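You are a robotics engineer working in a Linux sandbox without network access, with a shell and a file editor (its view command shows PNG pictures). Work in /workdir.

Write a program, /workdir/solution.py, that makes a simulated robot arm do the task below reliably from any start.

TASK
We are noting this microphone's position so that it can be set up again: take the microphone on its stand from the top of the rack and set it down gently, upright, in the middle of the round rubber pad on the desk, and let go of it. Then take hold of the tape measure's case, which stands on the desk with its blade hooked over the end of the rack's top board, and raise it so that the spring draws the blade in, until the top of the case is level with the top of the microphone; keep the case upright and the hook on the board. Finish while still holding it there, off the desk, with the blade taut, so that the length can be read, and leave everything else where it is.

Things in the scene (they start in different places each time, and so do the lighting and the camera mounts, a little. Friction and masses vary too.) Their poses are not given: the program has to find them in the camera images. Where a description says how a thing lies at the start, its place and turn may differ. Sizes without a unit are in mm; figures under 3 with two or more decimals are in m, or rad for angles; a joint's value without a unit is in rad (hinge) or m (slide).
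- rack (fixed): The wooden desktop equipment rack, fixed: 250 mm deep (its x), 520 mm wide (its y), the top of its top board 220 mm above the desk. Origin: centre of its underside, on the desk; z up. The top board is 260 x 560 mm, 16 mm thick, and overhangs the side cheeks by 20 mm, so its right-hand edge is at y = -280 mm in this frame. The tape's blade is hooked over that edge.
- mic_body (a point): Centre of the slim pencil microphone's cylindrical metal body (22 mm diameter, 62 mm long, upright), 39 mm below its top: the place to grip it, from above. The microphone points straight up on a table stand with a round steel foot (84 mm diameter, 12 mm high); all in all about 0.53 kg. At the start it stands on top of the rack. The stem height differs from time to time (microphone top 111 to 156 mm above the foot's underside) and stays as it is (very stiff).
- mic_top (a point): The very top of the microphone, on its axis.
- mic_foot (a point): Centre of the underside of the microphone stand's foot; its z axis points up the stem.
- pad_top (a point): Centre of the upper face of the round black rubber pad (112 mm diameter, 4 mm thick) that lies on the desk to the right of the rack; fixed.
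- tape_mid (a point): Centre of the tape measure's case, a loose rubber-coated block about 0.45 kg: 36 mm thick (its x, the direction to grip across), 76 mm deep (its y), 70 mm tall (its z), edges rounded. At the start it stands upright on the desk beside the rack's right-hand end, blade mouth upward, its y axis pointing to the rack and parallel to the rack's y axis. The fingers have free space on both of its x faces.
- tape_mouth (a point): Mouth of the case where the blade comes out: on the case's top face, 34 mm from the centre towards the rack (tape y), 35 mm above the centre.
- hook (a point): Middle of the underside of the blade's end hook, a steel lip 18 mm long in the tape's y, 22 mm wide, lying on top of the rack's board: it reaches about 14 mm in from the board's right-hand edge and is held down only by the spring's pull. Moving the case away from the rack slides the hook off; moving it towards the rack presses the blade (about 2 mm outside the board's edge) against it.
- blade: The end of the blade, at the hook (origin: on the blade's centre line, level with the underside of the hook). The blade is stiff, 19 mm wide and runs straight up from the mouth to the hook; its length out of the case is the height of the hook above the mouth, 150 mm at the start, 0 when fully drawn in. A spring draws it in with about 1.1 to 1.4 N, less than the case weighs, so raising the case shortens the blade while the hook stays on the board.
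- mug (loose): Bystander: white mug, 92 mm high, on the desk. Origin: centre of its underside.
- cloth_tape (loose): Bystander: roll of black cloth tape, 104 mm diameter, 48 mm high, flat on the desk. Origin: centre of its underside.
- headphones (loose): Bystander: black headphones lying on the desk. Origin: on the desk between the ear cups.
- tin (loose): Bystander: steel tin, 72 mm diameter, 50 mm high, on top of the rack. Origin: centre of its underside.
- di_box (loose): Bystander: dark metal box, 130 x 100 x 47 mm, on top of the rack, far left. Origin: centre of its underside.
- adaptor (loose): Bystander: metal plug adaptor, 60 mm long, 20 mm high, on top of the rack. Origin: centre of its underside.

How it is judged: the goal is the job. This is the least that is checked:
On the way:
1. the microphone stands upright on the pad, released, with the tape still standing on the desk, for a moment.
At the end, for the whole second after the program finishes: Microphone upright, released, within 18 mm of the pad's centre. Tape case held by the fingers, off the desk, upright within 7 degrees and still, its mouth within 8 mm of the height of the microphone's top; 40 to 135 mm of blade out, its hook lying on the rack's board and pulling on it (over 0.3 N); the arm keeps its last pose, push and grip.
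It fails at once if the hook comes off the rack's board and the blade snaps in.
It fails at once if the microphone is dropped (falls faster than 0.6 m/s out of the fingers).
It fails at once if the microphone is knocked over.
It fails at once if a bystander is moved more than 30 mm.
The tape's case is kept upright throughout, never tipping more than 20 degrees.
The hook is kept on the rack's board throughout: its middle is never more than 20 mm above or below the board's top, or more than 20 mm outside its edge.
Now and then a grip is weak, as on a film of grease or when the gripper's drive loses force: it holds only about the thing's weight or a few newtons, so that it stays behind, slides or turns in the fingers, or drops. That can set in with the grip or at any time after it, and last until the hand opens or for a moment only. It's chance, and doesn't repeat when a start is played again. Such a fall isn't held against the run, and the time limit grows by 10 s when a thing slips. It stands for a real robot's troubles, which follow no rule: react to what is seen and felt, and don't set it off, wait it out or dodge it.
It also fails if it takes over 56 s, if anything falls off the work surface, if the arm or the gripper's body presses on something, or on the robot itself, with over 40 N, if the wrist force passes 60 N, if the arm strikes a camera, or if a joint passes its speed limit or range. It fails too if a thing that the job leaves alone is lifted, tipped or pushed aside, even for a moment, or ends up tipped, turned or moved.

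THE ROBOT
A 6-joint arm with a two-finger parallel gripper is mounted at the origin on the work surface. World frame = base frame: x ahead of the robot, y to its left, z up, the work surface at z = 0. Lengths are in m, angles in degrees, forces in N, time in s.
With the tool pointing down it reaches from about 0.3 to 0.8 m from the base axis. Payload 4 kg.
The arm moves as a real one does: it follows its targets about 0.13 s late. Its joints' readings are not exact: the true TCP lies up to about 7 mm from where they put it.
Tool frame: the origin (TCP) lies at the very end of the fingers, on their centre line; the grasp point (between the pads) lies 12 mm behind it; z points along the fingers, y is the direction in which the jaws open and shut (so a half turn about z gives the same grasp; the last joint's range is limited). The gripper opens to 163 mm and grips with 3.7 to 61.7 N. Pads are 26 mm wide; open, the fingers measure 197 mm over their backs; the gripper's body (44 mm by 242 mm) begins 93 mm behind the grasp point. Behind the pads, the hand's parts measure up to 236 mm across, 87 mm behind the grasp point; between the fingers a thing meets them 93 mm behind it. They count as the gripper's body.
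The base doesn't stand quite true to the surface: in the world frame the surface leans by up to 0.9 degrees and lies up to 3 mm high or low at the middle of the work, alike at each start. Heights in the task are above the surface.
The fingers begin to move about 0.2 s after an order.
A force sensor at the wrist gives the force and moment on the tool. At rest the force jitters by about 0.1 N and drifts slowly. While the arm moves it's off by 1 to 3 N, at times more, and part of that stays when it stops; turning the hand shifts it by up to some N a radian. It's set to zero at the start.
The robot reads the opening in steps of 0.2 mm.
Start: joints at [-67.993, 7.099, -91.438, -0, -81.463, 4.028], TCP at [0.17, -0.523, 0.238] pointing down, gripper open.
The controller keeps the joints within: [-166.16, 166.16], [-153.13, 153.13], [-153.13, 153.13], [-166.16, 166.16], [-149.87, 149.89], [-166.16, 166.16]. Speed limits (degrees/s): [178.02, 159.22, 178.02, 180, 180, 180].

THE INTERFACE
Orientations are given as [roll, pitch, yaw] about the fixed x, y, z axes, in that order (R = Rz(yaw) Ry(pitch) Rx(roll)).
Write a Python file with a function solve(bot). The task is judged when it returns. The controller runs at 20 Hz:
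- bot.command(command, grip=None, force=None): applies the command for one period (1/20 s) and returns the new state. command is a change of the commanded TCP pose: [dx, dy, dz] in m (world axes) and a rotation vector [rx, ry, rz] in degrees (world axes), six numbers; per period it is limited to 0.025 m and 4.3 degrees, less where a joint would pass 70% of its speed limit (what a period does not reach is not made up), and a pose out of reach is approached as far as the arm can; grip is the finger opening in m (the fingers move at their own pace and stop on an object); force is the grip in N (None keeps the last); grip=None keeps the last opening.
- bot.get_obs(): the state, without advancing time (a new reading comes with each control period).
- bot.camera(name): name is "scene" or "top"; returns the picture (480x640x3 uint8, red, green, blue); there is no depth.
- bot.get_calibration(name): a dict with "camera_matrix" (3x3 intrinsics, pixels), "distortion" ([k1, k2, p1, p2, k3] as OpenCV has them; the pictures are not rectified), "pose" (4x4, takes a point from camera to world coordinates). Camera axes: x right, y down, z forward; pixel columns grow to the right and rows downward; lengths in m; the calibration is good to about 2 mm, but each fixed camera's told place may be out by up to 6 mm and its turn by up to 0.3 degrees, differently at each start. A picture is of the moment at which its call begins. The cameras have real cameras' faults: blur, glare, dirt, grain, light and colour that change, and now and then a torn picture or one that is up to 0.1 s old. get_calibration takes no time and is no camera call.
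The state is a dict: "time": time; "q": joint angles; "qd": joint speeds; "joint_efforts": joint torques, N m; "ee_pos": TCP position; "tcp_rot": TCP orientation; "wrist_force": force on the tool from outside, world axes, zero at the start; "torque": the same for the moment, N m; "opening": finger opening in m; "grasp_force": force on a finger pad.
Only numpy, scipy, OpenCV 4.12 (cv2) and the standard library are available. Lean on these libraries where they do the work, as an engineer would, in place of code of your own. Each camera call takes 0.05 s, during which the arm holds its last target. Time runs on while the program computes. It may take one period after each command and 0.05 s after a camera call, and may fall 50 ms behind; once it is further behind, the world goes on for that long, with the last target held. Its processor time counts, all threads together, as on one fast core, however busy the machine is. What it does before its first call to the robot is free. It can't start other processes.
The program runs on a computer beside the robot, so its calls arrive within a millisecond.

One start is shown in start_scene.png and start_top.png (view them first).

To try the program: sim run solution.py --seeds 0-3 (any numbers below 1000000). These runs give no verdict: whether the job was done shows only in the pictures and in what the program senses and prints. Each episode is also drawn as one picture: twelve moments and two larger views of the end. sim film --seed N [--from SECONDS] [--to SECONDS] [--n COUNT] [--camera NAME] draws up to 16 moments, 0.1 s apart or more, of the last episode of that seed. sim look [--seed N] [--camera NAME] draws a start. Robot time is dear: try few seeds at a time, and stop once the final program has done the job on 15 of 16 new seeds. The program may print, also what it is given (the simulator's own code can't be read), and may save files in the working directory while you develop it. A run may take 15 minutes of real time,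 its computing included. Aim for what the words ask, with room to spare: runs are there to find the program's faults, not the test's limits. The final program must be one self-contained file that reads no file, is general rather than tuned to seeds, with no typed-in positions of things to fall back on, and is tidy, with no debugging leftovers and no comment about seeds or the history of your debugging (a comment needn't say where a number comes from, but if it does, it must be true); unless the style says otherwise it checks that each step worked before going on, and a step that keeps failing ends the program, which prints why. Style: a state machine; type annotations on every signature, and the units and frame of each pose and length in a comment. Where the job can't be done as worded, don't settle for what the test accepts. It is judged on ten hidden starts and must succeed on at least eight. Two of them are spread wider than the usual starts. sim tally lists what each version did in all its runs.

View /workdir/start_scene.png

View /workdir/start_top.png

```bash
cd /workdir; ls -la; sim --help; sim run --help; sim look --help; sim film --help; nproc; python3 -V
```

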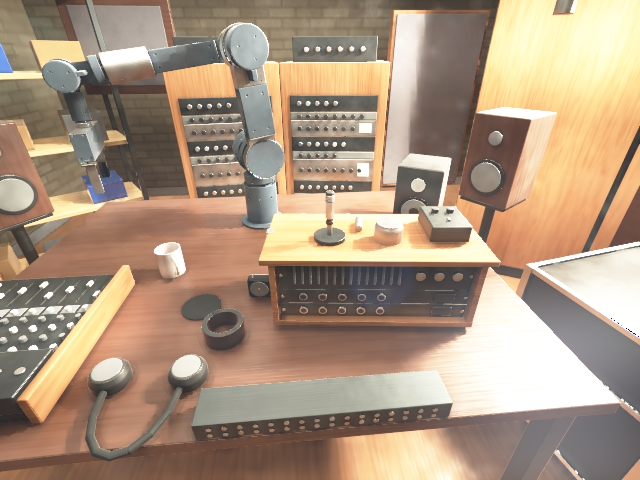

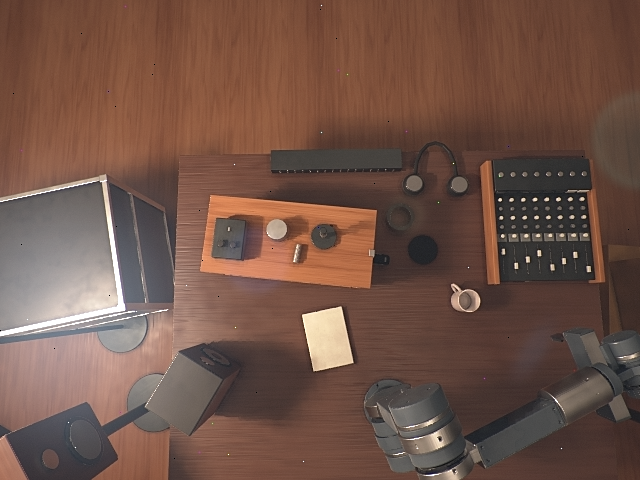

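```text
total 760
drwxr-xr-x  3 agent agent   4096 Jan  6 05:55 .
drwxr-xr-x 23 root  root    4096 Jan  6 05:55 ..
drwxr-xr-x  2 agent agent   4096 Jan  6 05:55 pics
-rw-r--r--  1 agent agent 368208 Jan  1  1970 start_scene.png
-rw-r--r--  1 agent agent 393651 Jan  1  1970 start_top.png
usage: sim [-h] {run,look,film,tally} ...

positional arguments:
  {run,look,film,tally}

options:
  -h, --help            show this help message and exit
usage: sim run [-h] [--seeds SEEDS] [--film] program

positional arguments:
  program

options:
  -h, --help     show this help message and exit
  --seeds SEEDS
  --film
usage: sim look [-h] [--seed SEED] [--camera CAMERA]

options:
  -h, --help       show this help message and exit
  --seed SEED
  --camera CAMERA
usage: sim film [-h] [--seed SEED] [--from START] [--to STOP] [--n N]
                [--camera CAMERA]

options:
  -h, --help       show this help message and exit
  --seed SEED
  --from START
  --to STOP
  --n N
  --camera CAMERA
4
Python 3.13.15
```

```bash
cd /workdir; mkdir -p data; cat > grab.py <<'E'
import numpy as np, pickle, time, os
def solve(bot):
    d={'obs':bot.get_obs()}
    for n in ('scene','top'):
        d[n+'_cal']=bot.get_calibration(n)
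        d[n]=[bot.camera(n) for _ in range(5)]
    print(d['obs'],d['scene_cal'],d['top_cal'])
    k=len(os.listdir('/workdir/data'))
    pickle.dump(d,open(f'/workdir/data/g{time.time():.3f}.pkl','wb'))
E
sim run grab.py --seeds 0-3; ls data pics; sim look --seed 5; python3 -c "import matplotlib, PIL"
```

```text
seed 0: ran (1.8 s)
  peaks (forces smoothed over 0.04 s; joint_speed as a share of its limit): {'wrist_N': 0.03, 'joint_speed': 0.0}
  printed:
    {'time': 0.0, 'q': array([-6.79928103e+01,  7.12373904e+00, -9.15040574e+01,  2.81134517e-03,
           -8.14633610e+01,  4.02765833e+00]), 'qd': array([ 0.05296766, -0.04863753, -0.13171338, -0.04605359, -0.14217438,
           -0.00413843]), 'joint_efforts': array([-1.92131072e-01, -3.65111637e+01,  2.35918762e+01, -8.53081281e-01,
            3.82697552e-02,  2.24445687e-03]), 'ee_pos': array([ 0.16960249, -0.52264774,  0.23767483]), 'tcp_rot': array([ 1.79996370e+02,  9.11275525e-02, -7.20208911e+01]), 'wrist_force': array([0., 0., 0.]), 'torque': array([-8.95985228e-05, -1.26067984e-03,  7.62598346e-04]), 'grasp_force': 0.0, 'opening': 0.16326200000000002} {'camera_matrix': array([[328.8,   0. , 319.5],
           [  0. , 328.8, 239.5],
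           [  0. ,   0. ,   1. ]]), 'distortion': array([-0.0076,  0.0103,  0.    ,  0.    ,  0.    ]), 'pose': array([[ 0.10834664,  0.45957636, -0.88150472,  1.35351962],
           [ 0.99393851, -0.03345813,  0.10472244,  0.09944766],
           [ 0.01863446, -0.88750782, -0.46041572,  0.62677001],
           [ 0.        ,  0.        ,  0.        ,  1.        ]])} {'camera_matrix': array([[432.11333333,   0.        , 324.15333333],
           [  0.        , 431.56666667, 239.78666667],
           [  0.        ,   0.        ,   1.        ]]), 'distortion': array([-0.0562 ,  0.06441,  0.0006 ,  0.00081, -0.02084]), 'pose': array([[ 0.01097239, -0.98832528,  0.15196296,  0.35986778],
           [-0.99988506, -0.00925423,  0.01200912,  0.1798463 ],
           [-0.01046262, -0.15207727, -0.98831323,  1.64483105],
           [ 0.        ,  0.        ,  0.        ,  1.        ]])}
seed 1: ran (1.8 s)
  peaks (forces smoothed over 0.04 s; joint_speed as a share of its limit): {'wrist_N': 0.03, 'joint_speed': 0.0}
  printed:
    {'time': 0.0, 'q': array([-6.79927010e+01,  7.12383918e+00, -9.15042098e+01,  2.70257426e-03,
           -8.14633302e+01,  4.02794736e+00]), 'qd': array([-0.03526266,  0.01355869, -0.11289537,  0.00173741,  0.10334306,
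            0.10718797]), 'joint_efforts': array([-1.90943991e-01, -3.65183420e+01,  2.35945855e+01, -8.52268333e-01,
            4.43188576e-02,  5.15248152e-03]), 'ee_pos': array([ 0.16960251, -0.52264671,  0.23767264]), 'tcp_rot': array([ 1.79996247e+02,  9.13411010e-02, -7.20210547e+01]), 'wrist_force': array([0., 0., 0.]), 'torque': array([0.014612  , 0.00974077, 0.00550596]), 'grasp_force': 0.0, 'opening': 0.16326200000000002} {'camera_matrix': array([[328.8,   0. , 319.5],
           [  0. , 328.8, 239.5],
           [  0. ,   0. ,   1. ]]), 'distortion': array([-0.0076,  0.0103,  0.    ,  0.    ,  0.    ]), 'pose': array([[ 0.09771342,  0.48841337, -0.86712425,  1.33767061],
           [ 0.99519554, -0.05334511,  0.08209838,  0.12018948],
           [-0.00615889, -0.8709803 , -0.49127934,  0.62744506],
           [ 0.        ,  0.        ,  0.        ,  1.        ]])} {'camera_matrix': array([[432.11333333,   0.        , 324.15333333],
           [  0.        , 431.56666667, 239.78666667],
           [  0.        ,   0.        ,   1.        ]]), 'distortion': array([-0.0562 ,  0.06441,  0.0006 ,  0.00081, -0.02084]), 'pose': array([[ 0.0141856 , -0.98761454,  0.15625711,  0.35922254],
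           [-0.99985434, -0.01549394, -0.00715813,  0.2007242 ],
           [ 0.00949052, -0.15613281, -0.98769048,  1.62695206],
           [ 0.        ,  0.        ,  0.        ,  1.        ]])}
seed 2: ran (1.8 s)
  peaks (forces smoothed over 0.04 s; joint_speed as a share of its limit): {'wrist_N': 0.03, 'joint_speed': 0.0}
  printed:
    {'time': 0.0, 'q': array([-6.79925539e+01,  7.12384292e+00, -9.15041395e+01,  2.80115501e-03,
           -8.14634490e+01,  4.02803503e+00]), 'qd': array([-0.05117337, -0.06610101,  0.07719224,  0.05308167,  0.04152066,
           -0.09795476]), 'joint_efforts': array([-1.92111407e-01, -3.65231673e+01,  2.35916623e+01, -8.53190409e-01,
            3.87664676e-02, -3.88838216e-03]), 'ee_pos': array([ 0.16960431, -0.52264586,  0.23767313]), 'tcp_rot': array([ 1.79996340e+02,  9.14001605e-02, -7.20210099e+01]), 'wrist_force': array([0., 0., 0.]), 'torque': array([-0.00022431,  0.0021228 ,  0.00160079]), 'grasp_force': 0.0, 'opening': 0.16326200000000002} {'camera_matrix': array([[328.8,   0. , 319.5],
           [  0. , 328.8, 239.5],
           [  0. ,   0. ,   1. ]]), 'distortion': array([-0.0076,  0.0103,  0.    ,  0.    ,  0.    ]), 'pose': array([[ 0.09986294,  0.45669812, -0.88399899,  1.32603929],
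           [ 0.99460294, -0.02068338,  0.10167197,  0.12574541],
           [ 0.02814931, -0.88938126, -0.45629879,  0.6215981 ],
           [ 0.        ,  0.        ,  0.        ,  1.        ]])} {'camera_matrix': array([[432.11333333,   0.        , 324.15333333],
           [  0.        , 431.56666667, 239.78666667],
           [  0.        ,   0.        ,   1.        ]]), 'distortion': array([-0.0562 ,  0.06441,  0.0006 ,  0.00081, -0.02084]), 'pose': array([[ 0.00232697, -0.9884454 ,  0.15155948,  0.35704177],
           [-0.99935165,  0.00314676,  0.03586623,  0.17205334],
           [-0.03592873, -0.15154468, -0.98779721,  1.62787713],
           [ 0.        ,  0.        ,  0.        ,  1.        ]])}
seed 3: ran (1.8 s)
  peaks (forces smoothed over 0.04 s; joint_speed as a share of its limit): {'wrist_N': 0.03, 'joint_speed': 0.0}
  printed:
    {'time': 0.0, 'q': array([-6.79926599e+01,  7.12382326e+00, -9.15042486e+01,  2.78873672e-03,
           -8.14631831e+01,  4.02788979e+00]), 'qd': array([-0.07218522,  0.05481574,  0.01001978,  0.07847944, -0.06099407,
           -0.06799255]), 'joint_efforts': array([-1.96693058e-01, -3.65312743e+01,  2.35904290e+01, -8.47048992e-01,
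            4.13496432e-02, -7.30211810e-04]), 'ee_pos': array([ 0.16960358, -0.52264695,  0.23767237]), 'tcp_rot': array([ 1.79996340e+02,  9.12232639e-02, -7.20209688e+01]), 'wrist_force': array([0., 0., 0.]), 'torque': array([-0.01150321,  0.00180172,  0.00876919]), 'grasp_force': 0.0, 'opening': 0.16326200000000002} {'camera_matrix': array([[328.8,   0. , 319.5],
           [  0. , 328.8, 239.5],
           [  0. ,   0. ,   1. ]]), 'distortion': array([-0.0076,  0.0103,  0.    ,  0.    ,  0.    ]), 'pose': array([[ 0.07902143,  0.44569502, -0.89169029,  1.34304671],
           [ 0.99684724, -0.02890888,  0.07389085,  0.12552771],
           [ 0.00715501, -0.89471796, -0.44657427,  0.62227243],
           [ 0.        ,  0.        ,  0.        ,  1.        ]])} {'camera_matrix': array([[432.11333333,   0.        , 324.15333333],
           [  0.        , 431.56666667, 239.78666667],
           [  0.        ,   0.        ,   1.        ]]), 'distortion': array([-0.0562 ,  0.06441,  0.0006 ,  0.00081, -0.02084]), 'pose': array([[ 0.01484863, -0.9927314 ,  0.11943149,  0.3859557 ],
           [-0.99979734, -0.01311707,  0.01527147,  0.16816918],
           [-0.01359388, -0.11963404, -0.99272499,  1.66073786],
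           [ 0.        ,  0.        ,  0.        ,  1.        ]])}
4 run
data:
g1799214975.754.pkl
g1799214976.261.pkl
g1799214976.568.pkl
g1799214977.345.pkl

pics:
picture: /workdir/pics/look_1.png
Traceback (most recent call last):
  File "<string>", line 1, in <module>
    import matplotlib, PIL
ModuleNotFoundError: No module named 'matplotlib'
```

```bash
cd /workdir; cat > v.py <<'E'
import numpy as np, pickle, glob, cv2
fs=sorted(glob.glob('data/g*.pkl'))
A=[];B=[]
for f in fs[:4]:
    d=pickle.load(open(f,'rb'))
    s=np.median(d['scene'],0).astype(np.uint8)[...,::-1]; t=np.median(d['top'],0).astype(np.uint8)[...,::-1]
    A.append(cv2.resize(s[160:360,140:440],None,fx=3,fy=3,interpolation=cv2.INTER_CUBIC))
    B.append(cv2.resize(t[150:350,190:490],None,fx=3,fy=3,interpolation=cv2.INTER_CUBIC))
g=lambda A:np.vstack([np.hstack(A[:2]),np.hstack(A[2:])])
cv2.imwrite('a.png',g(A));cv2.imwrite('b.png',g(B))
E
python3 v.py
```

View /workdir/a.png

View /workdir/b.png

View /workdir/pics/look_1.png

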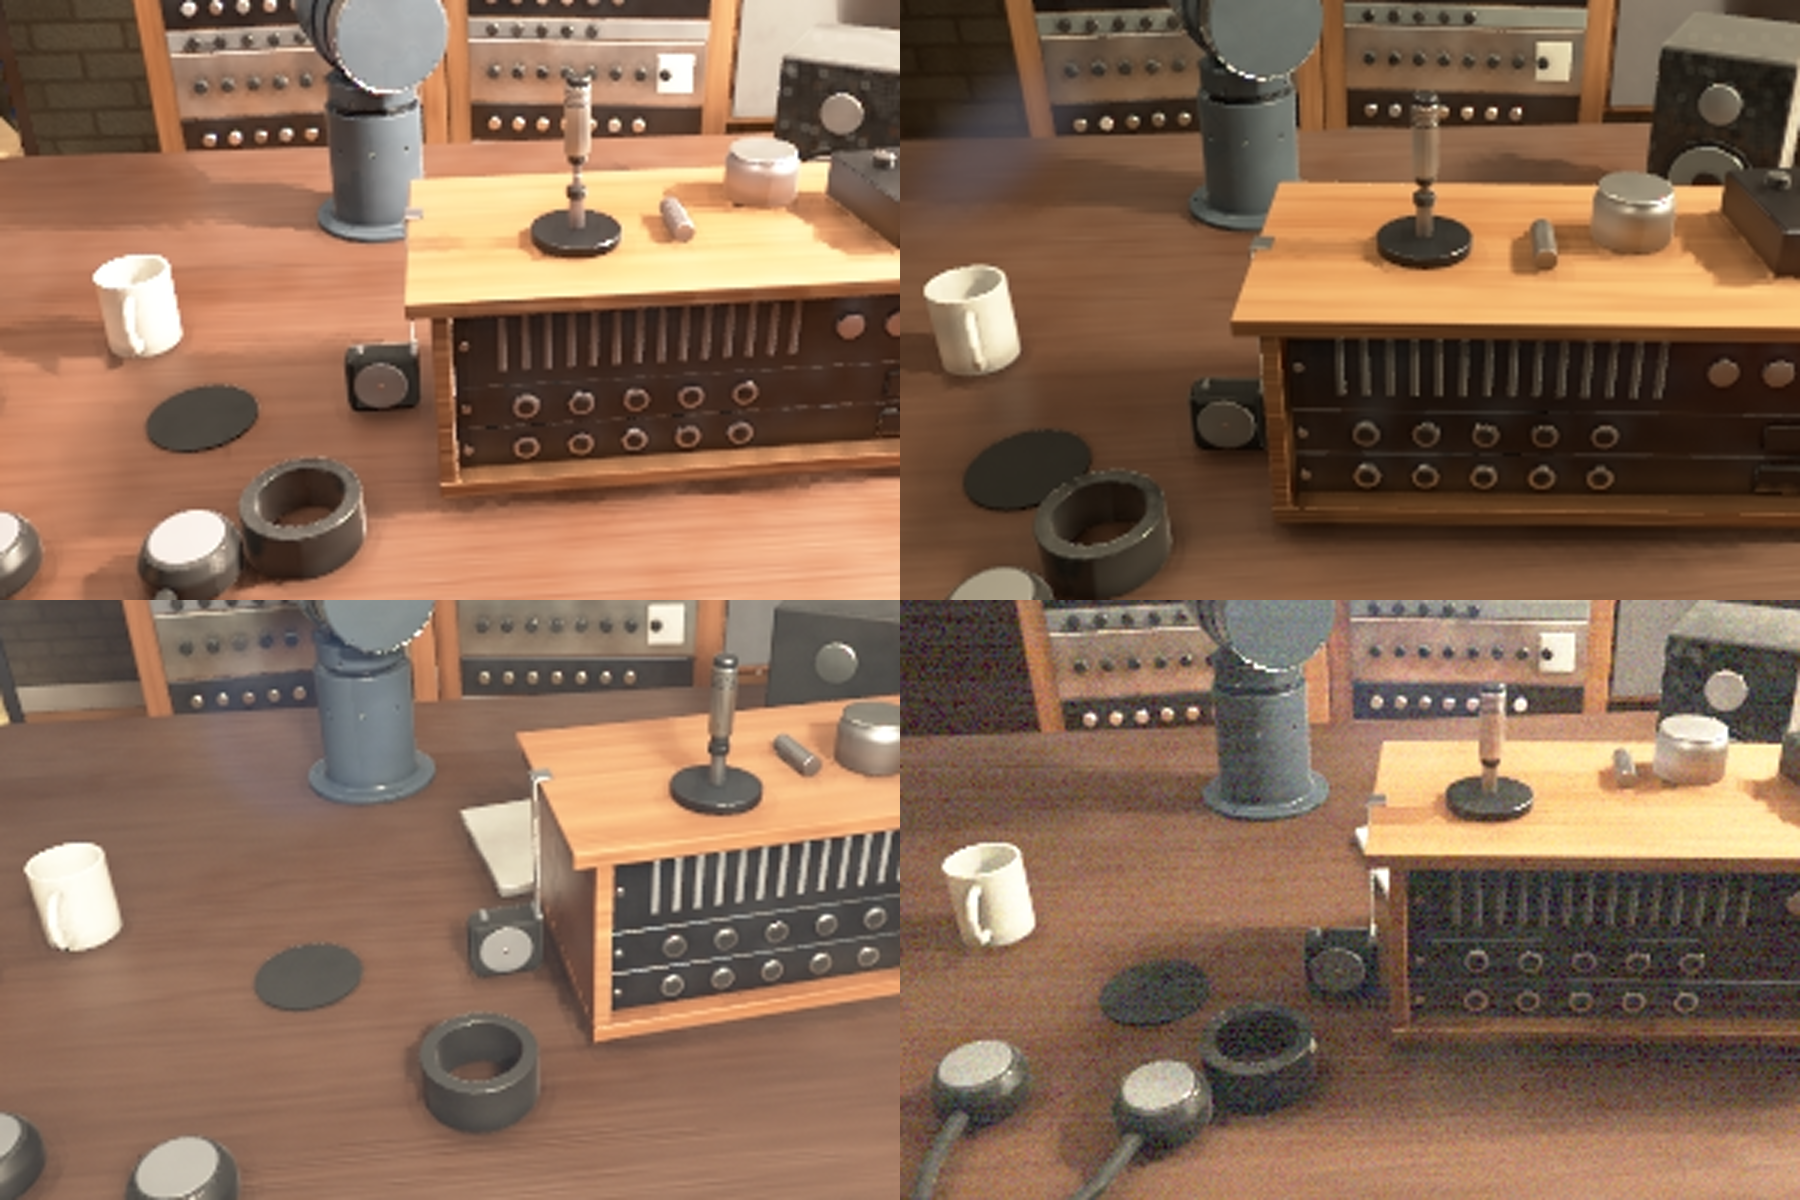

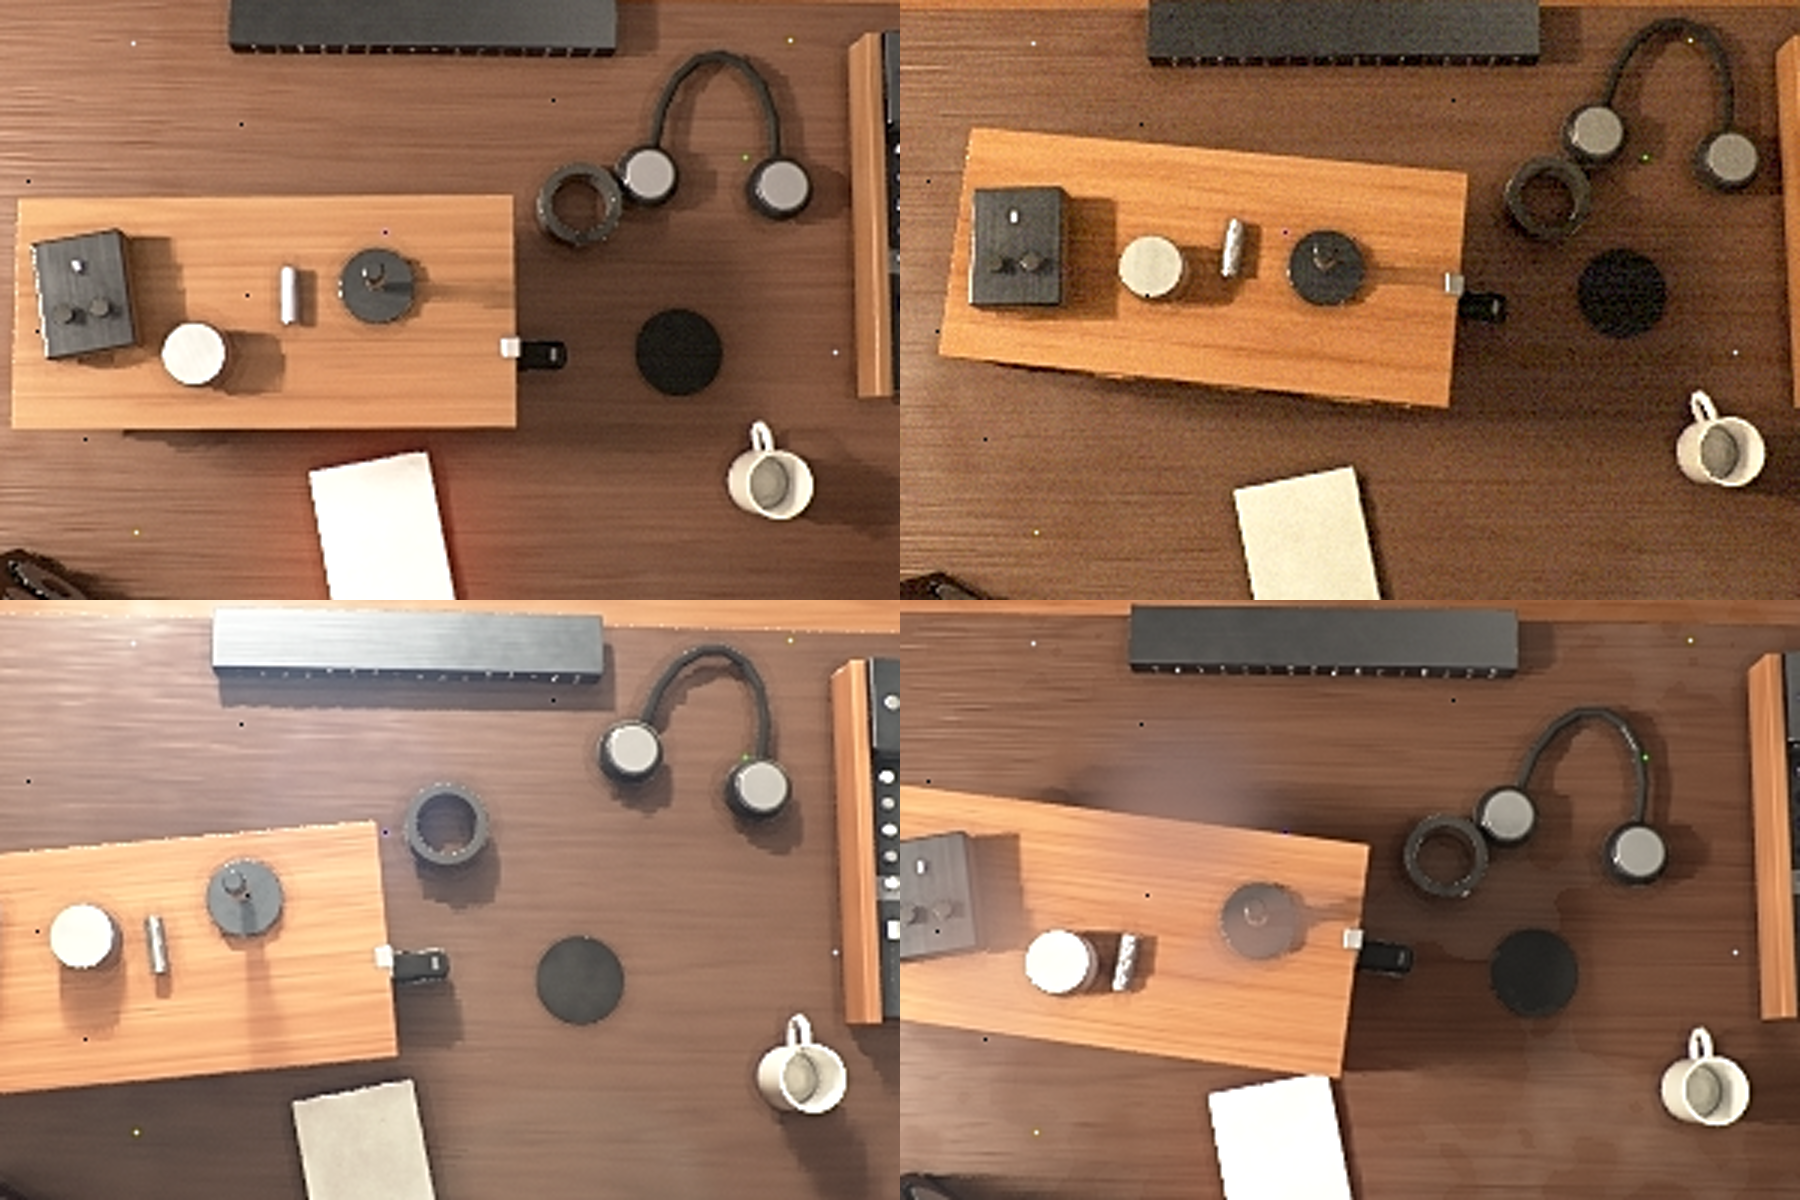

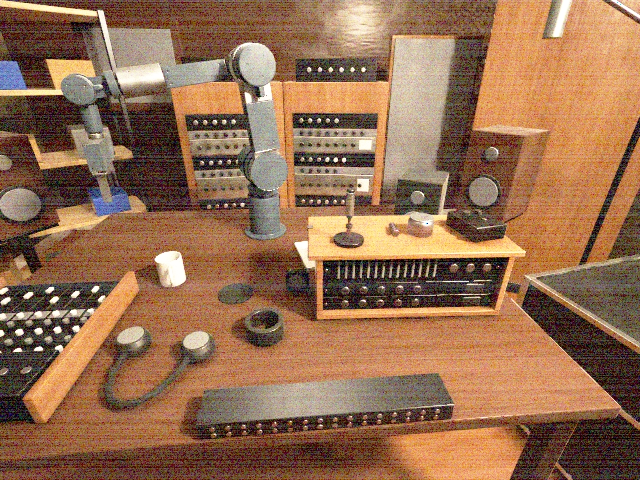

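```bash
cd /workdir; cat > exp1.py <<'E'
import numpy as np, pickle, time
from scipy.spatial.transform import Rotation as Ro
def solve(bot):
    d={'obs':bot.get_obs(),'log':[],'shots':[]}
    for n in ('scene','top'):
        d[n+'_cal']=bot.get_calibration(n)
        d[n]=[bot.camera(n) for _ in range(5)]
    o=bot.get_obs(); S={'p':o['ee_pos'].copy(),'R':Ro.from_euler('xyz',o['tcp_rot'],degrees=True)}
    def step(c,**k):
        o=bot.command(c,**k); d['log'].append((S['p'].copy(),o)); return o
    def move(p,yaw,T,grip=None):
        p0=S['p'].copy();R0=S['R'];rv=(Ro.from_euler('xyz',[180,0,yaw],degrees=True)*R0.inv()).as_rotvec(degrees=True)
        n=int(T*20);s0=0
        for i in range(1,n+1):
            t=i/n;s=t**3*(10-15*t+6*t*t)
            S['p']=p0+(np.array(p)-p0)*s
            step(np.r_[(np.array(p)-p0)*(s-s0),rv*(s-s0)],grip=grip);s0=s
        S['R']=Ro.from_rotvec(rv,degrees=True)*R0
    def wait(T,**k):
        for i in range(int(T*20)): step(np.zeros(6),**k)
    def shot():
        d['shots'].append((bot.get_obs(),[bot.camera('scene') for _ in range(3)],[bot.camera('top') for _ in range(3)]))
    move([.5,-.15,.33],-90,2.2);wait(.4);shot()
    wait(1.5,grip=0.0);shot()
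    move([.5,-.15,.33],0,1.8,grip=.163);wait(.4);shot()
    wait(1.5,grip=0.0);shot()
    move([.5,-.15,.27],0,2.5);wait(.5)
    pickle.dump(d,open(f'/workdir/data/e{time.time():.3f}.pkl','wb'))
E
sim run exp1.py --seeds 4; cat > v2.py <<'E'
import numpy as np, pickle, glob, cv2
np.set_printoptions(precision=3,suppress=True,linewidth=200)
d=pickle.load(open(sorted(glob.glob('data/e*.pkl'))[-1],'rb'))
A=[];B=[]
for o,s,t in d['shots']:
    s=np.median(s,0).astype(np.uint8)[...,::-1]; t=np.median(t,0).astype(np.uint8)[...,::-1]
    A.append(cv2.resize(s[40:240,80:380],None,fx=3,fy=3,interpolation=cv2.INTER_CUBIC))
    B.append(cv2.resize(t[170:370,290:590],None,fx=3,fy=3,interpolation=cv2.INTER_CUBIC))
g=lambda A:np.vstack([np.hstack(A[:2]),np.hstack(A[2:])])
cv2.imwrite('a.png',g(A));cv2.imwrite('b.png',g(B))
for p,o in d['log'][::2]: print('%.2f'%o['time'],(o['ee_pos']-p)*1e3,o['wrist_force'],o['torque'],'%.4f %.1f'%(o['opening'],o['grasp_force']))
E
python3 v2.py
```

View /workdir/a.png

View /workdir/b.png

```text
seed 4: ran (13.8 s)
  peaks (forces smoothed over 0.04 s; joint_speed as a share of its limit): {'wrist_N': 0.63, 'joint_speed': 0.48}
seed 4 drawn, picture: /workdir/pics/film_5_4.png
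1 run
0.55 [-0.039 -0.047  0.039] [-0.003  0.071 -0.12 ] [0.001 0.    0.005] 0.1633 0.0
0.65 [-0.939 -1.074 -0.125] [-0.003  0.125 -0.021] [-0.004 -0.006 -0.022] 0.1633 0.0
0.75 [-3.752 -4.57  -0.237] [-0.531  0.186 -0.357] [ 0.003  0.027 -0.019] 0.1633 0.0
0.85 [-7.135 -9.59  -0.581] [-0.211  0.378 -0.224] [-0.03  0.02 -0.01] 0.1633 0.0
0.95 [-11.186 -13.897  -2.183] [ 0.183 -0.407 -1.474] [-0.021  0.025 -0.004] 0.1633 0.0
1.05 [-15.585 -18.411  -3.819] [0.216 1.063 0.614] [-0.03   0.021 -0.008] 0.1633 0.0
1.15 [-20.097 -23.59   -4.99 ] [-0.466  0.245  1.   ] [-0.047  0.041 -0.008] 0.1633 0.0
1.25 [-24.351 -28.491  -6.   ] [ 0.324 -0.126 -0.596] [-0.045  0.033 -0.002] 0.1633 0.0
1.35 [-28.013 -32.642  -6.845] [ 0.939 -0.2   -0.926] [-0.023  0.026 -0.006] 0.1633 0.0
1.45 [-30.839 -35.865  -7.409] [ 2.239  0.074 -1.374] [-0.008  0.027  0.005] 0.1633 0.0
1.55 [-32.675 -38.002  -7.668] [-0.244 -1.312 -1.352] [-0.001  0.015  0.014] 0.1633 0.0
1.65 [-33.442 -38.924  -7.646] [-1.519 -1.698  1.101] [-0.021 -0.009 -0.003] 0.1633 0.0
1.75 [-34.177 -37.686  -9.259] [ 1.69  -1.666 -1.073] [0.022 0.011 0.012] 0.1633 0.0
1.85 [-33.56  -35.636  -9.734] [ 1.799  1.656 -0.351] [-0.008 -0.018 -0.005] 0.1633 0.0
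1.95 [-31.008 -33.033  -7.504] [-0.529  0.12   2.105] [ 0.035 -0.011 -0.01 ] 0.1633 0.0
2.05 [-27.547 -29.313  -5.979] [0.341 1.423 1.275] [ 0.005 -0.023 -0.006] 0.1633 0.0
2.15 [-23.527 -24.655  -5.161] [-0.686  2.395  0.55 ] [ 0.032 -0.035  0.018] 0.1633 0.0
2.25 [-19.001 -19.441  -4.243] [-0.163 -0.586  0.122] [ 0.047 -0.024 -0.016] 0.1633 0.0
2.35 [-14.251 -14.033  -3.116] [ 1.845  0.48  -0.488] [ 0.043 -0.055 -0.004] 0.1633 0.0
2.45 [-9.674 -8.823 -1.967] [0.735 0.168 0.727] [ 0.042 -0.023 -0.02 ] 0.1633 0.0
2.55 [-5.659 -4.401 -0.875] [-0.082  0.216 -0.23 ] [ 0.039 -0.016  0.012] 0.1633 0.0
2.65 [-2.385 -1.555  0.06 ] [0.213 0.255 0.852] [ 0.034  0.006 -0.009] 0.1633 0.0
2.75 [-0.77  -0.406  0.415] [-0.126  0.445  0.212] [ 0.014 -0.004  0.003] 0.1633 0.0
2.85 [-0.517 -0.421  0.488] [-0.018  0.447 -0.017] [-0.005  0.005 -0.025] 0.1633 0.0
2.95 [-0.426 -0.615  0.646] [-0.016  0.565  0.029] [ 0.006  0.007 -0.011] 0.1633 0.0
3.05 [-0.239 -0.714  0.734] [-0.133  0.238 -0.126] [-0.005  0.011 -0.016] 0.1633 0.0
3.45 [ 0.132 -0.439  0.61 ] [0.318 0.088 0.136] [ 0.006  0.006 -0.001] 0.1633 0.0
3.55 [ 0.149 -0.443  0.628] [0.094 0.231 0.025] [0.004 0.007 0.006] 0.1633 0.0
3.65 [ 0.156 -0.448  0.629] [0.137 0.16  0.021] [-0.011  0.003 -0.018] 0.1591 0.0
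3.75 [ 0.159 -0.452  0.625] [0.263 0.255 0.234] [ 0.01   0.011 -0.005] 0.1419 0.0
3.85 [ 0.162 -0.453  0.622] [0.174 0.232 0.118] [-0.011 -0.009 -0.01 ] 0.1225 0.0
3.95 [ 0.163 -0.457  0.625] [0.131 0.27  0.101] [ 0.014 -0.012 -0.014] 0.1030 0.0
4.05 [ 0.165 -0.456  0.627] [0.232 0.096 0.117] [ 0.01   0.005 -0.003] 0.0833 0.0
4.15 [ 0.166 -0.456  0.626] [0.114 0.191 0.086] [ 0.003 -0.01  -0.009] 0.0635 0.0
4.25 [ 0.168 -0.454  0.628] [0.189 0.255 0.217] [-0.001  0.02  -0.013] 0.0438 0.0
4.35 [ 0.165 -0.454  0.627] [0.054 0.21  0.085] [-0.002  0.01  -0.005] 0.0241 0.0
4.45 [ 0.167 -0.456  0.629] [0.109 0.243 0.153] [ 0.019  0.002 -0.001] 0.0056 0.0
4.55 [ 0.165 -0.457  0.627] [0.189 0.247 0.175] [ 0.007 -0.001  0.004] 0.0007 0.0
4.65 [ 0.166 -0.456  0.626] [0.099 0.319 0.146] [ 0.002  0.003 -0.003] 0.0005 0.0
4.75 [ 0.166 -0.457  0.627] [0.165 0.306 0.12 ] [0.001 0.006 0.001] 0.0005 0.0
4.85 [ 0.166 -0.455  0.629] [0.147 0.172 0.168] [-0.015 -0.01  -0.016] 0.0005 0.0
5.25 [ 0.166 -0.456  0.626] [0.13  0.256 0.101] [0.015 0.004 0.005] 0.0005 0.0
5.35 [ 0.167 -0.457  0.628] [0.166 0.127 0.159] [ 0.013 -0.004  0.001] 0.0005 0.0
5.45 [ 0.166 -0.454  0.628] [-0.122  0.245 -0.333] [-0.003  0.016  0.008] 0.0047 0.0
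5.55 [ 0.166 -0.454  0.626] [ 0.128  0.249 -0.244] [ 0.005 -0.     0.004] 0.0217 0.0
5.65 [ 0.167 -0.456  0.627] [ 0.318  0.645 -0.087] [ 0.008  0.003 -0.013] 0.0413 0.0
5.75 [ 0.166 -0.455  0.627] [0.851 0.158 0.642] [ 0.007  0.001 -0.02 ] 0.0608 0.0
5.85 [ 0.166 -0.454  0.625] [-0.896 -0.358 -0.423] [-0.004 -0.005  0.001] 0.0805 0.0
5.95 [ 0.166 -0.454  0.627] [-0.348 -0.587 -0.739] [-0.009  0.004 -0.021] 0.1003 0.0
6.05 [ 0.166 -0.455  0.627] [ 0.982  0.307 -0.781] [-0.009 -0.008  0.007] 0.1200 0.0
6.15 [ 0.165 -0.456  0.625] [ 0.467  0.081 -1.264] [-0.022 -0.005 -0.   ] 0.1397 0.0
6.25 [ 0.166 -0.456  0.627] [-0.394  0.204  0.02 ] [-0.001  0.007 -0.01 ] 0.1580 0.0
6.35 [ 0.165 -0.457  0.626] [-1.431 -0.51  -0.318] [-0.012  0.003  0.007] 0.1624 0.0
6.45 [ 0.168 -0.455  0.626] [ 0.067 -0.533 -1.027] [ 0.021 -0.007 -0.008] 0.1629 0.0
6.55 [ 0.166 -0.454  0.627] [1.457 0.172 0.233] [0.008 0.008 0.01 ] 0.1631 0.0
6.65 [ 0.166 -0.454  0.625] [ 0.324 -0.373  0.04 ] [-0.011 -0.003  0.028] 0.1631 0.0
6.75 [ 0.167 -0.456  0.628] [-0.248  0.184  0.163] [ 0.004 -0.009  0.016] 0.1631 0.0
6.85 [ 0.167 -0.455  0.626] [ 0.396  0.32  -0.197] [-0.006  0.014  0.021] 0.1631 0.0
6.95 [ 0.165 -0.455  0.626] [0.867 0.299 0.545] [0.009 0.003 0.019] 0.1631 0.0
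7.05 [ 0.167 -0.455  0.628] [ 0.393 -0.053  0.153] [-0.005 -0.022 -0.005] 0.1631 0.0
7.15 [ 0.167 -0.456  0.628] [ 0.516 -0.308  0.076] [-0.026 -0.022  0.006] 0.1631 0.0
7.25 [ 0.167 -0.455  0.627] [ 0.502 -0.117  0.011] [-0.004 -0.001  0.019] 0.1631 0.0
7.35 [ 0.166 -0.454  0.628] [ 0.536 -0.129  0.055] [ 0.003 -0.027 -0.006] 0.1631 0.0
7.75 [ 0.229 -0.18   0.583] [ 0.584 -0.11  -0.136] [-0.015  0.008 -0.009] 0.1631 0.0
7.85 [ 0.246 -0.108  0.573] [ 0.682 -0.065 -0.061] [-0.003 -0.009  0.011] 0.1631 0.0
7.95 [ 0.256 -0.056  0.562] [ 0.605  0.203 -0.205] [ 0.004 -0.036  0.016] 0.1587 0.0
8.05 [ 0.263 -0.025  0.556] [ 0.761 -0.007 -0.137] [ 0.015 -0.011 -0.016] 0.1417 0.0
8.15 [ 0.358 -0.105  0.599] [ 0.594 -0.256 -0.034] [-0.    -0.029  0.004] 0.1224 0.0
8.25 [ 0.338 -0.322  0.786] [0.809 0.188 0.001] [ 0.007 -0.018 -0.002] 0.1026 0.0
8.35 [ 0.325 -0.449  0.91 ] [ 0.557  0.269 -0.152] [ 0.026 -0.001  0.003] 0.0829 0.0
8.45 [ 0.327 -0.503  0.944] [ 0.634  0.3   -0.15 ] [ 0.017 -0.018  0.01 ] 0.0632 0.0
8.55 [ 0.334 -0.526  0.943] [ 0.658  0.229 -0.183] [-0.008 -0.014 -0.005] 0.0434 0.0
8.65 [ 0.341 -0.53   0.941] [ 0.737  0.229 -0.166] [-0.004 -0.016 -0.012] 0.0239 0.0
8.75 [ 0.345 -0.533  0.942] [ 0.729  0.348 -0.208] [-0.002 -0.017  0.005] 0.0054 0.0
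8.85 [ 0.349 -0.531  0.942] [ 0.639  0.313 -0.149] [-0.    -0.002 -0.01 ] 0.0007 0.0
8.95 [ 0.351 -0.533  0.942] [ 0.659  0.219 -0.024] [ 0.014 -0.005 -0.001] 0.0005 0.0
9.05 [ 0.35  -0.532  0.943] [ 0.496  0.342 -0.084] [ 0.001 -0.02  -0.   ] 0.0005 0.0
9.15 [ 0.348 -0.533  0.942] [ 0.65   0.337 -0.169] [0.007 0.004 0.008] 0.0005 0.0
9.55 [ 0.349 -0.535  0.947] [ 0.783  0.146 -0.095] [-0.005 -0.025  0.009] 0.0005 0.0
9.65 [ 0.349 -0.535  1.061] [ 0.626  0.159 -0.087] [-0.004 -0.029 -0.006] 0.0005 0.0
9.75 [ 0.382 -0.541  1.451] [0.698 0.226 0.191] [-0.001 -0.025  0.007] 0.0005 0.0
9.85 [ 0.42  -0.548  1.825] [ 0.621 -0.259  0.064] [ 0.017 -0.016 -0.017] 0.0005 0.0
9.95 [ 0.299 -0.52   2.165] [ 0.47  -0.35   0.086] [ 0.008 -0.02   0.009] 0.0005 0.0
10.05 [ 0.243 -0.509  2.665] [-0.271  0.044 -0.101] [ 0.007 -0.011 -0.002] 0.0005 0.0
10.15 [ 0.248 -0.379  3.346] [0.065 0.093 0.181] [ 0.016  0.012 -0.008] 0.0005 0.0
10.25 [ 0.234 -0.366  4.001] [0.724 0.649 0.103] [-0.022  0.004  0.01 ] 0.0005 0.0
10.35 [ 0.214 -0.362  4.53 ] [ 0.358  0.209 -0.4  ] [-0.026  0.002 -0.002] 0.0005 0.0
10.45 [ 0.197 -0.356  4.977] [0.278 0.169 0.03 ] [-0.013  0.014 -0.005] 0.0005 0.0
10.55 [ 0.182 -0.352  5.374] [-0.012  0.109  0.23 ] [ 0.004 -0.001  0.014] 0.0005 0.0
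10.65 [ 0.173 -0.35   5.711] [ 0.087 -0.441 -0.054] [-0.008 -0.005  0.003] 0.0005 0.0
10.75 [ 0.162 -0.35   5.977] [ 0.441 -0.796 -0.586] [0.008 0.006 0.022] 0.0005 0.0
10.85 [ 0.155 -0.348  6.172] [ 0.426  0.309 -0.044] [-0.004 -0.015  0.002] 0.0005 0.0
10.95 [ 0.152 -0.349  6.293] [1.075 0.276 0.319] [-0.013 -0.009 -0.009] 0.0005 0.0
11.05 [ 0.157 -0.348  6.339] [0.204 0.853 0.603] [-0.008 -0.026  0.009] 0.0005 0.0
11.15 [ 0.168 -0.352  6.289] [ 0.668 -0.115  0.533] [-0.005  0.011  0.007] 0.0005 0.0
11.25 [ 0.186 -0.355  5.735] [ 0.204  0.126 -0.028] [-0.005 -0.007  0.011] 0.0005 0.0
11.35 [ 0.169 -0.351  4.708] [-0.171  0.023 -0.281] [ 0.006 -0.01  -0.003] 0.0005 0.0
11.45 [ 0.142 -0.346  3.713] [ 0.837  0.799 -0.132] [ 0.02  -0.009  0.011] 0.0005 0.0
11.55 [ 0.148 -0.345  2.958] [ 0.427  0.384 -0.145] [-0.005 -0.001 -0.012] 0.0005 0.0
11.65 [ 0.166 -0.352  2.339] [ 0.839  0.198 -0.229] [ 0.006 -0.019 -0.007] 0.0005 0.0
11.75 [ 0.179 -0.354  1.767] [ 0.847  0.293 -0.129] [-0.011 -0.027 -0.005] 0.0005 0.0
11.85 [ 0.186 -0.356  1.26 ] [ 0.6   -0.134  0.287] [-0.006 -0.02  -0.002] 0.0005 0.0
11.95 [ 0.201 -0.36   0.895] [0.615 0.022 0.342] [-0.004 -0.009  0.012] 0.0005 0.0
12.05 [ 0.217 -0.363  0.732] [ 0.655 -0.022  0.191] [ 0.    -0.002 -0.018] 0.0005 0.0
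12.15 [ 0.234 -0.364  0.706] [ 0.668 -0.024  0.079] [-0.005 -0.024  0.015] 0.0005 0.0
12.25 [ 0.228 -0.365  0.69 ] [ 0.848  0.274 -0.065] [-0.008 -0.015  0.017] 0.0005 0.0
12.35 [ 0.211 -0.362  0.667] [0.803 0.172 0.159] [ 0.    -0.007  0.012] 0.0005 0.0
12.45 [ 0.199 -0.358  0.65 ] [0.672 0.085 0.081] [-0.012 -0.019 -0.004] 0.0005 0.0
```

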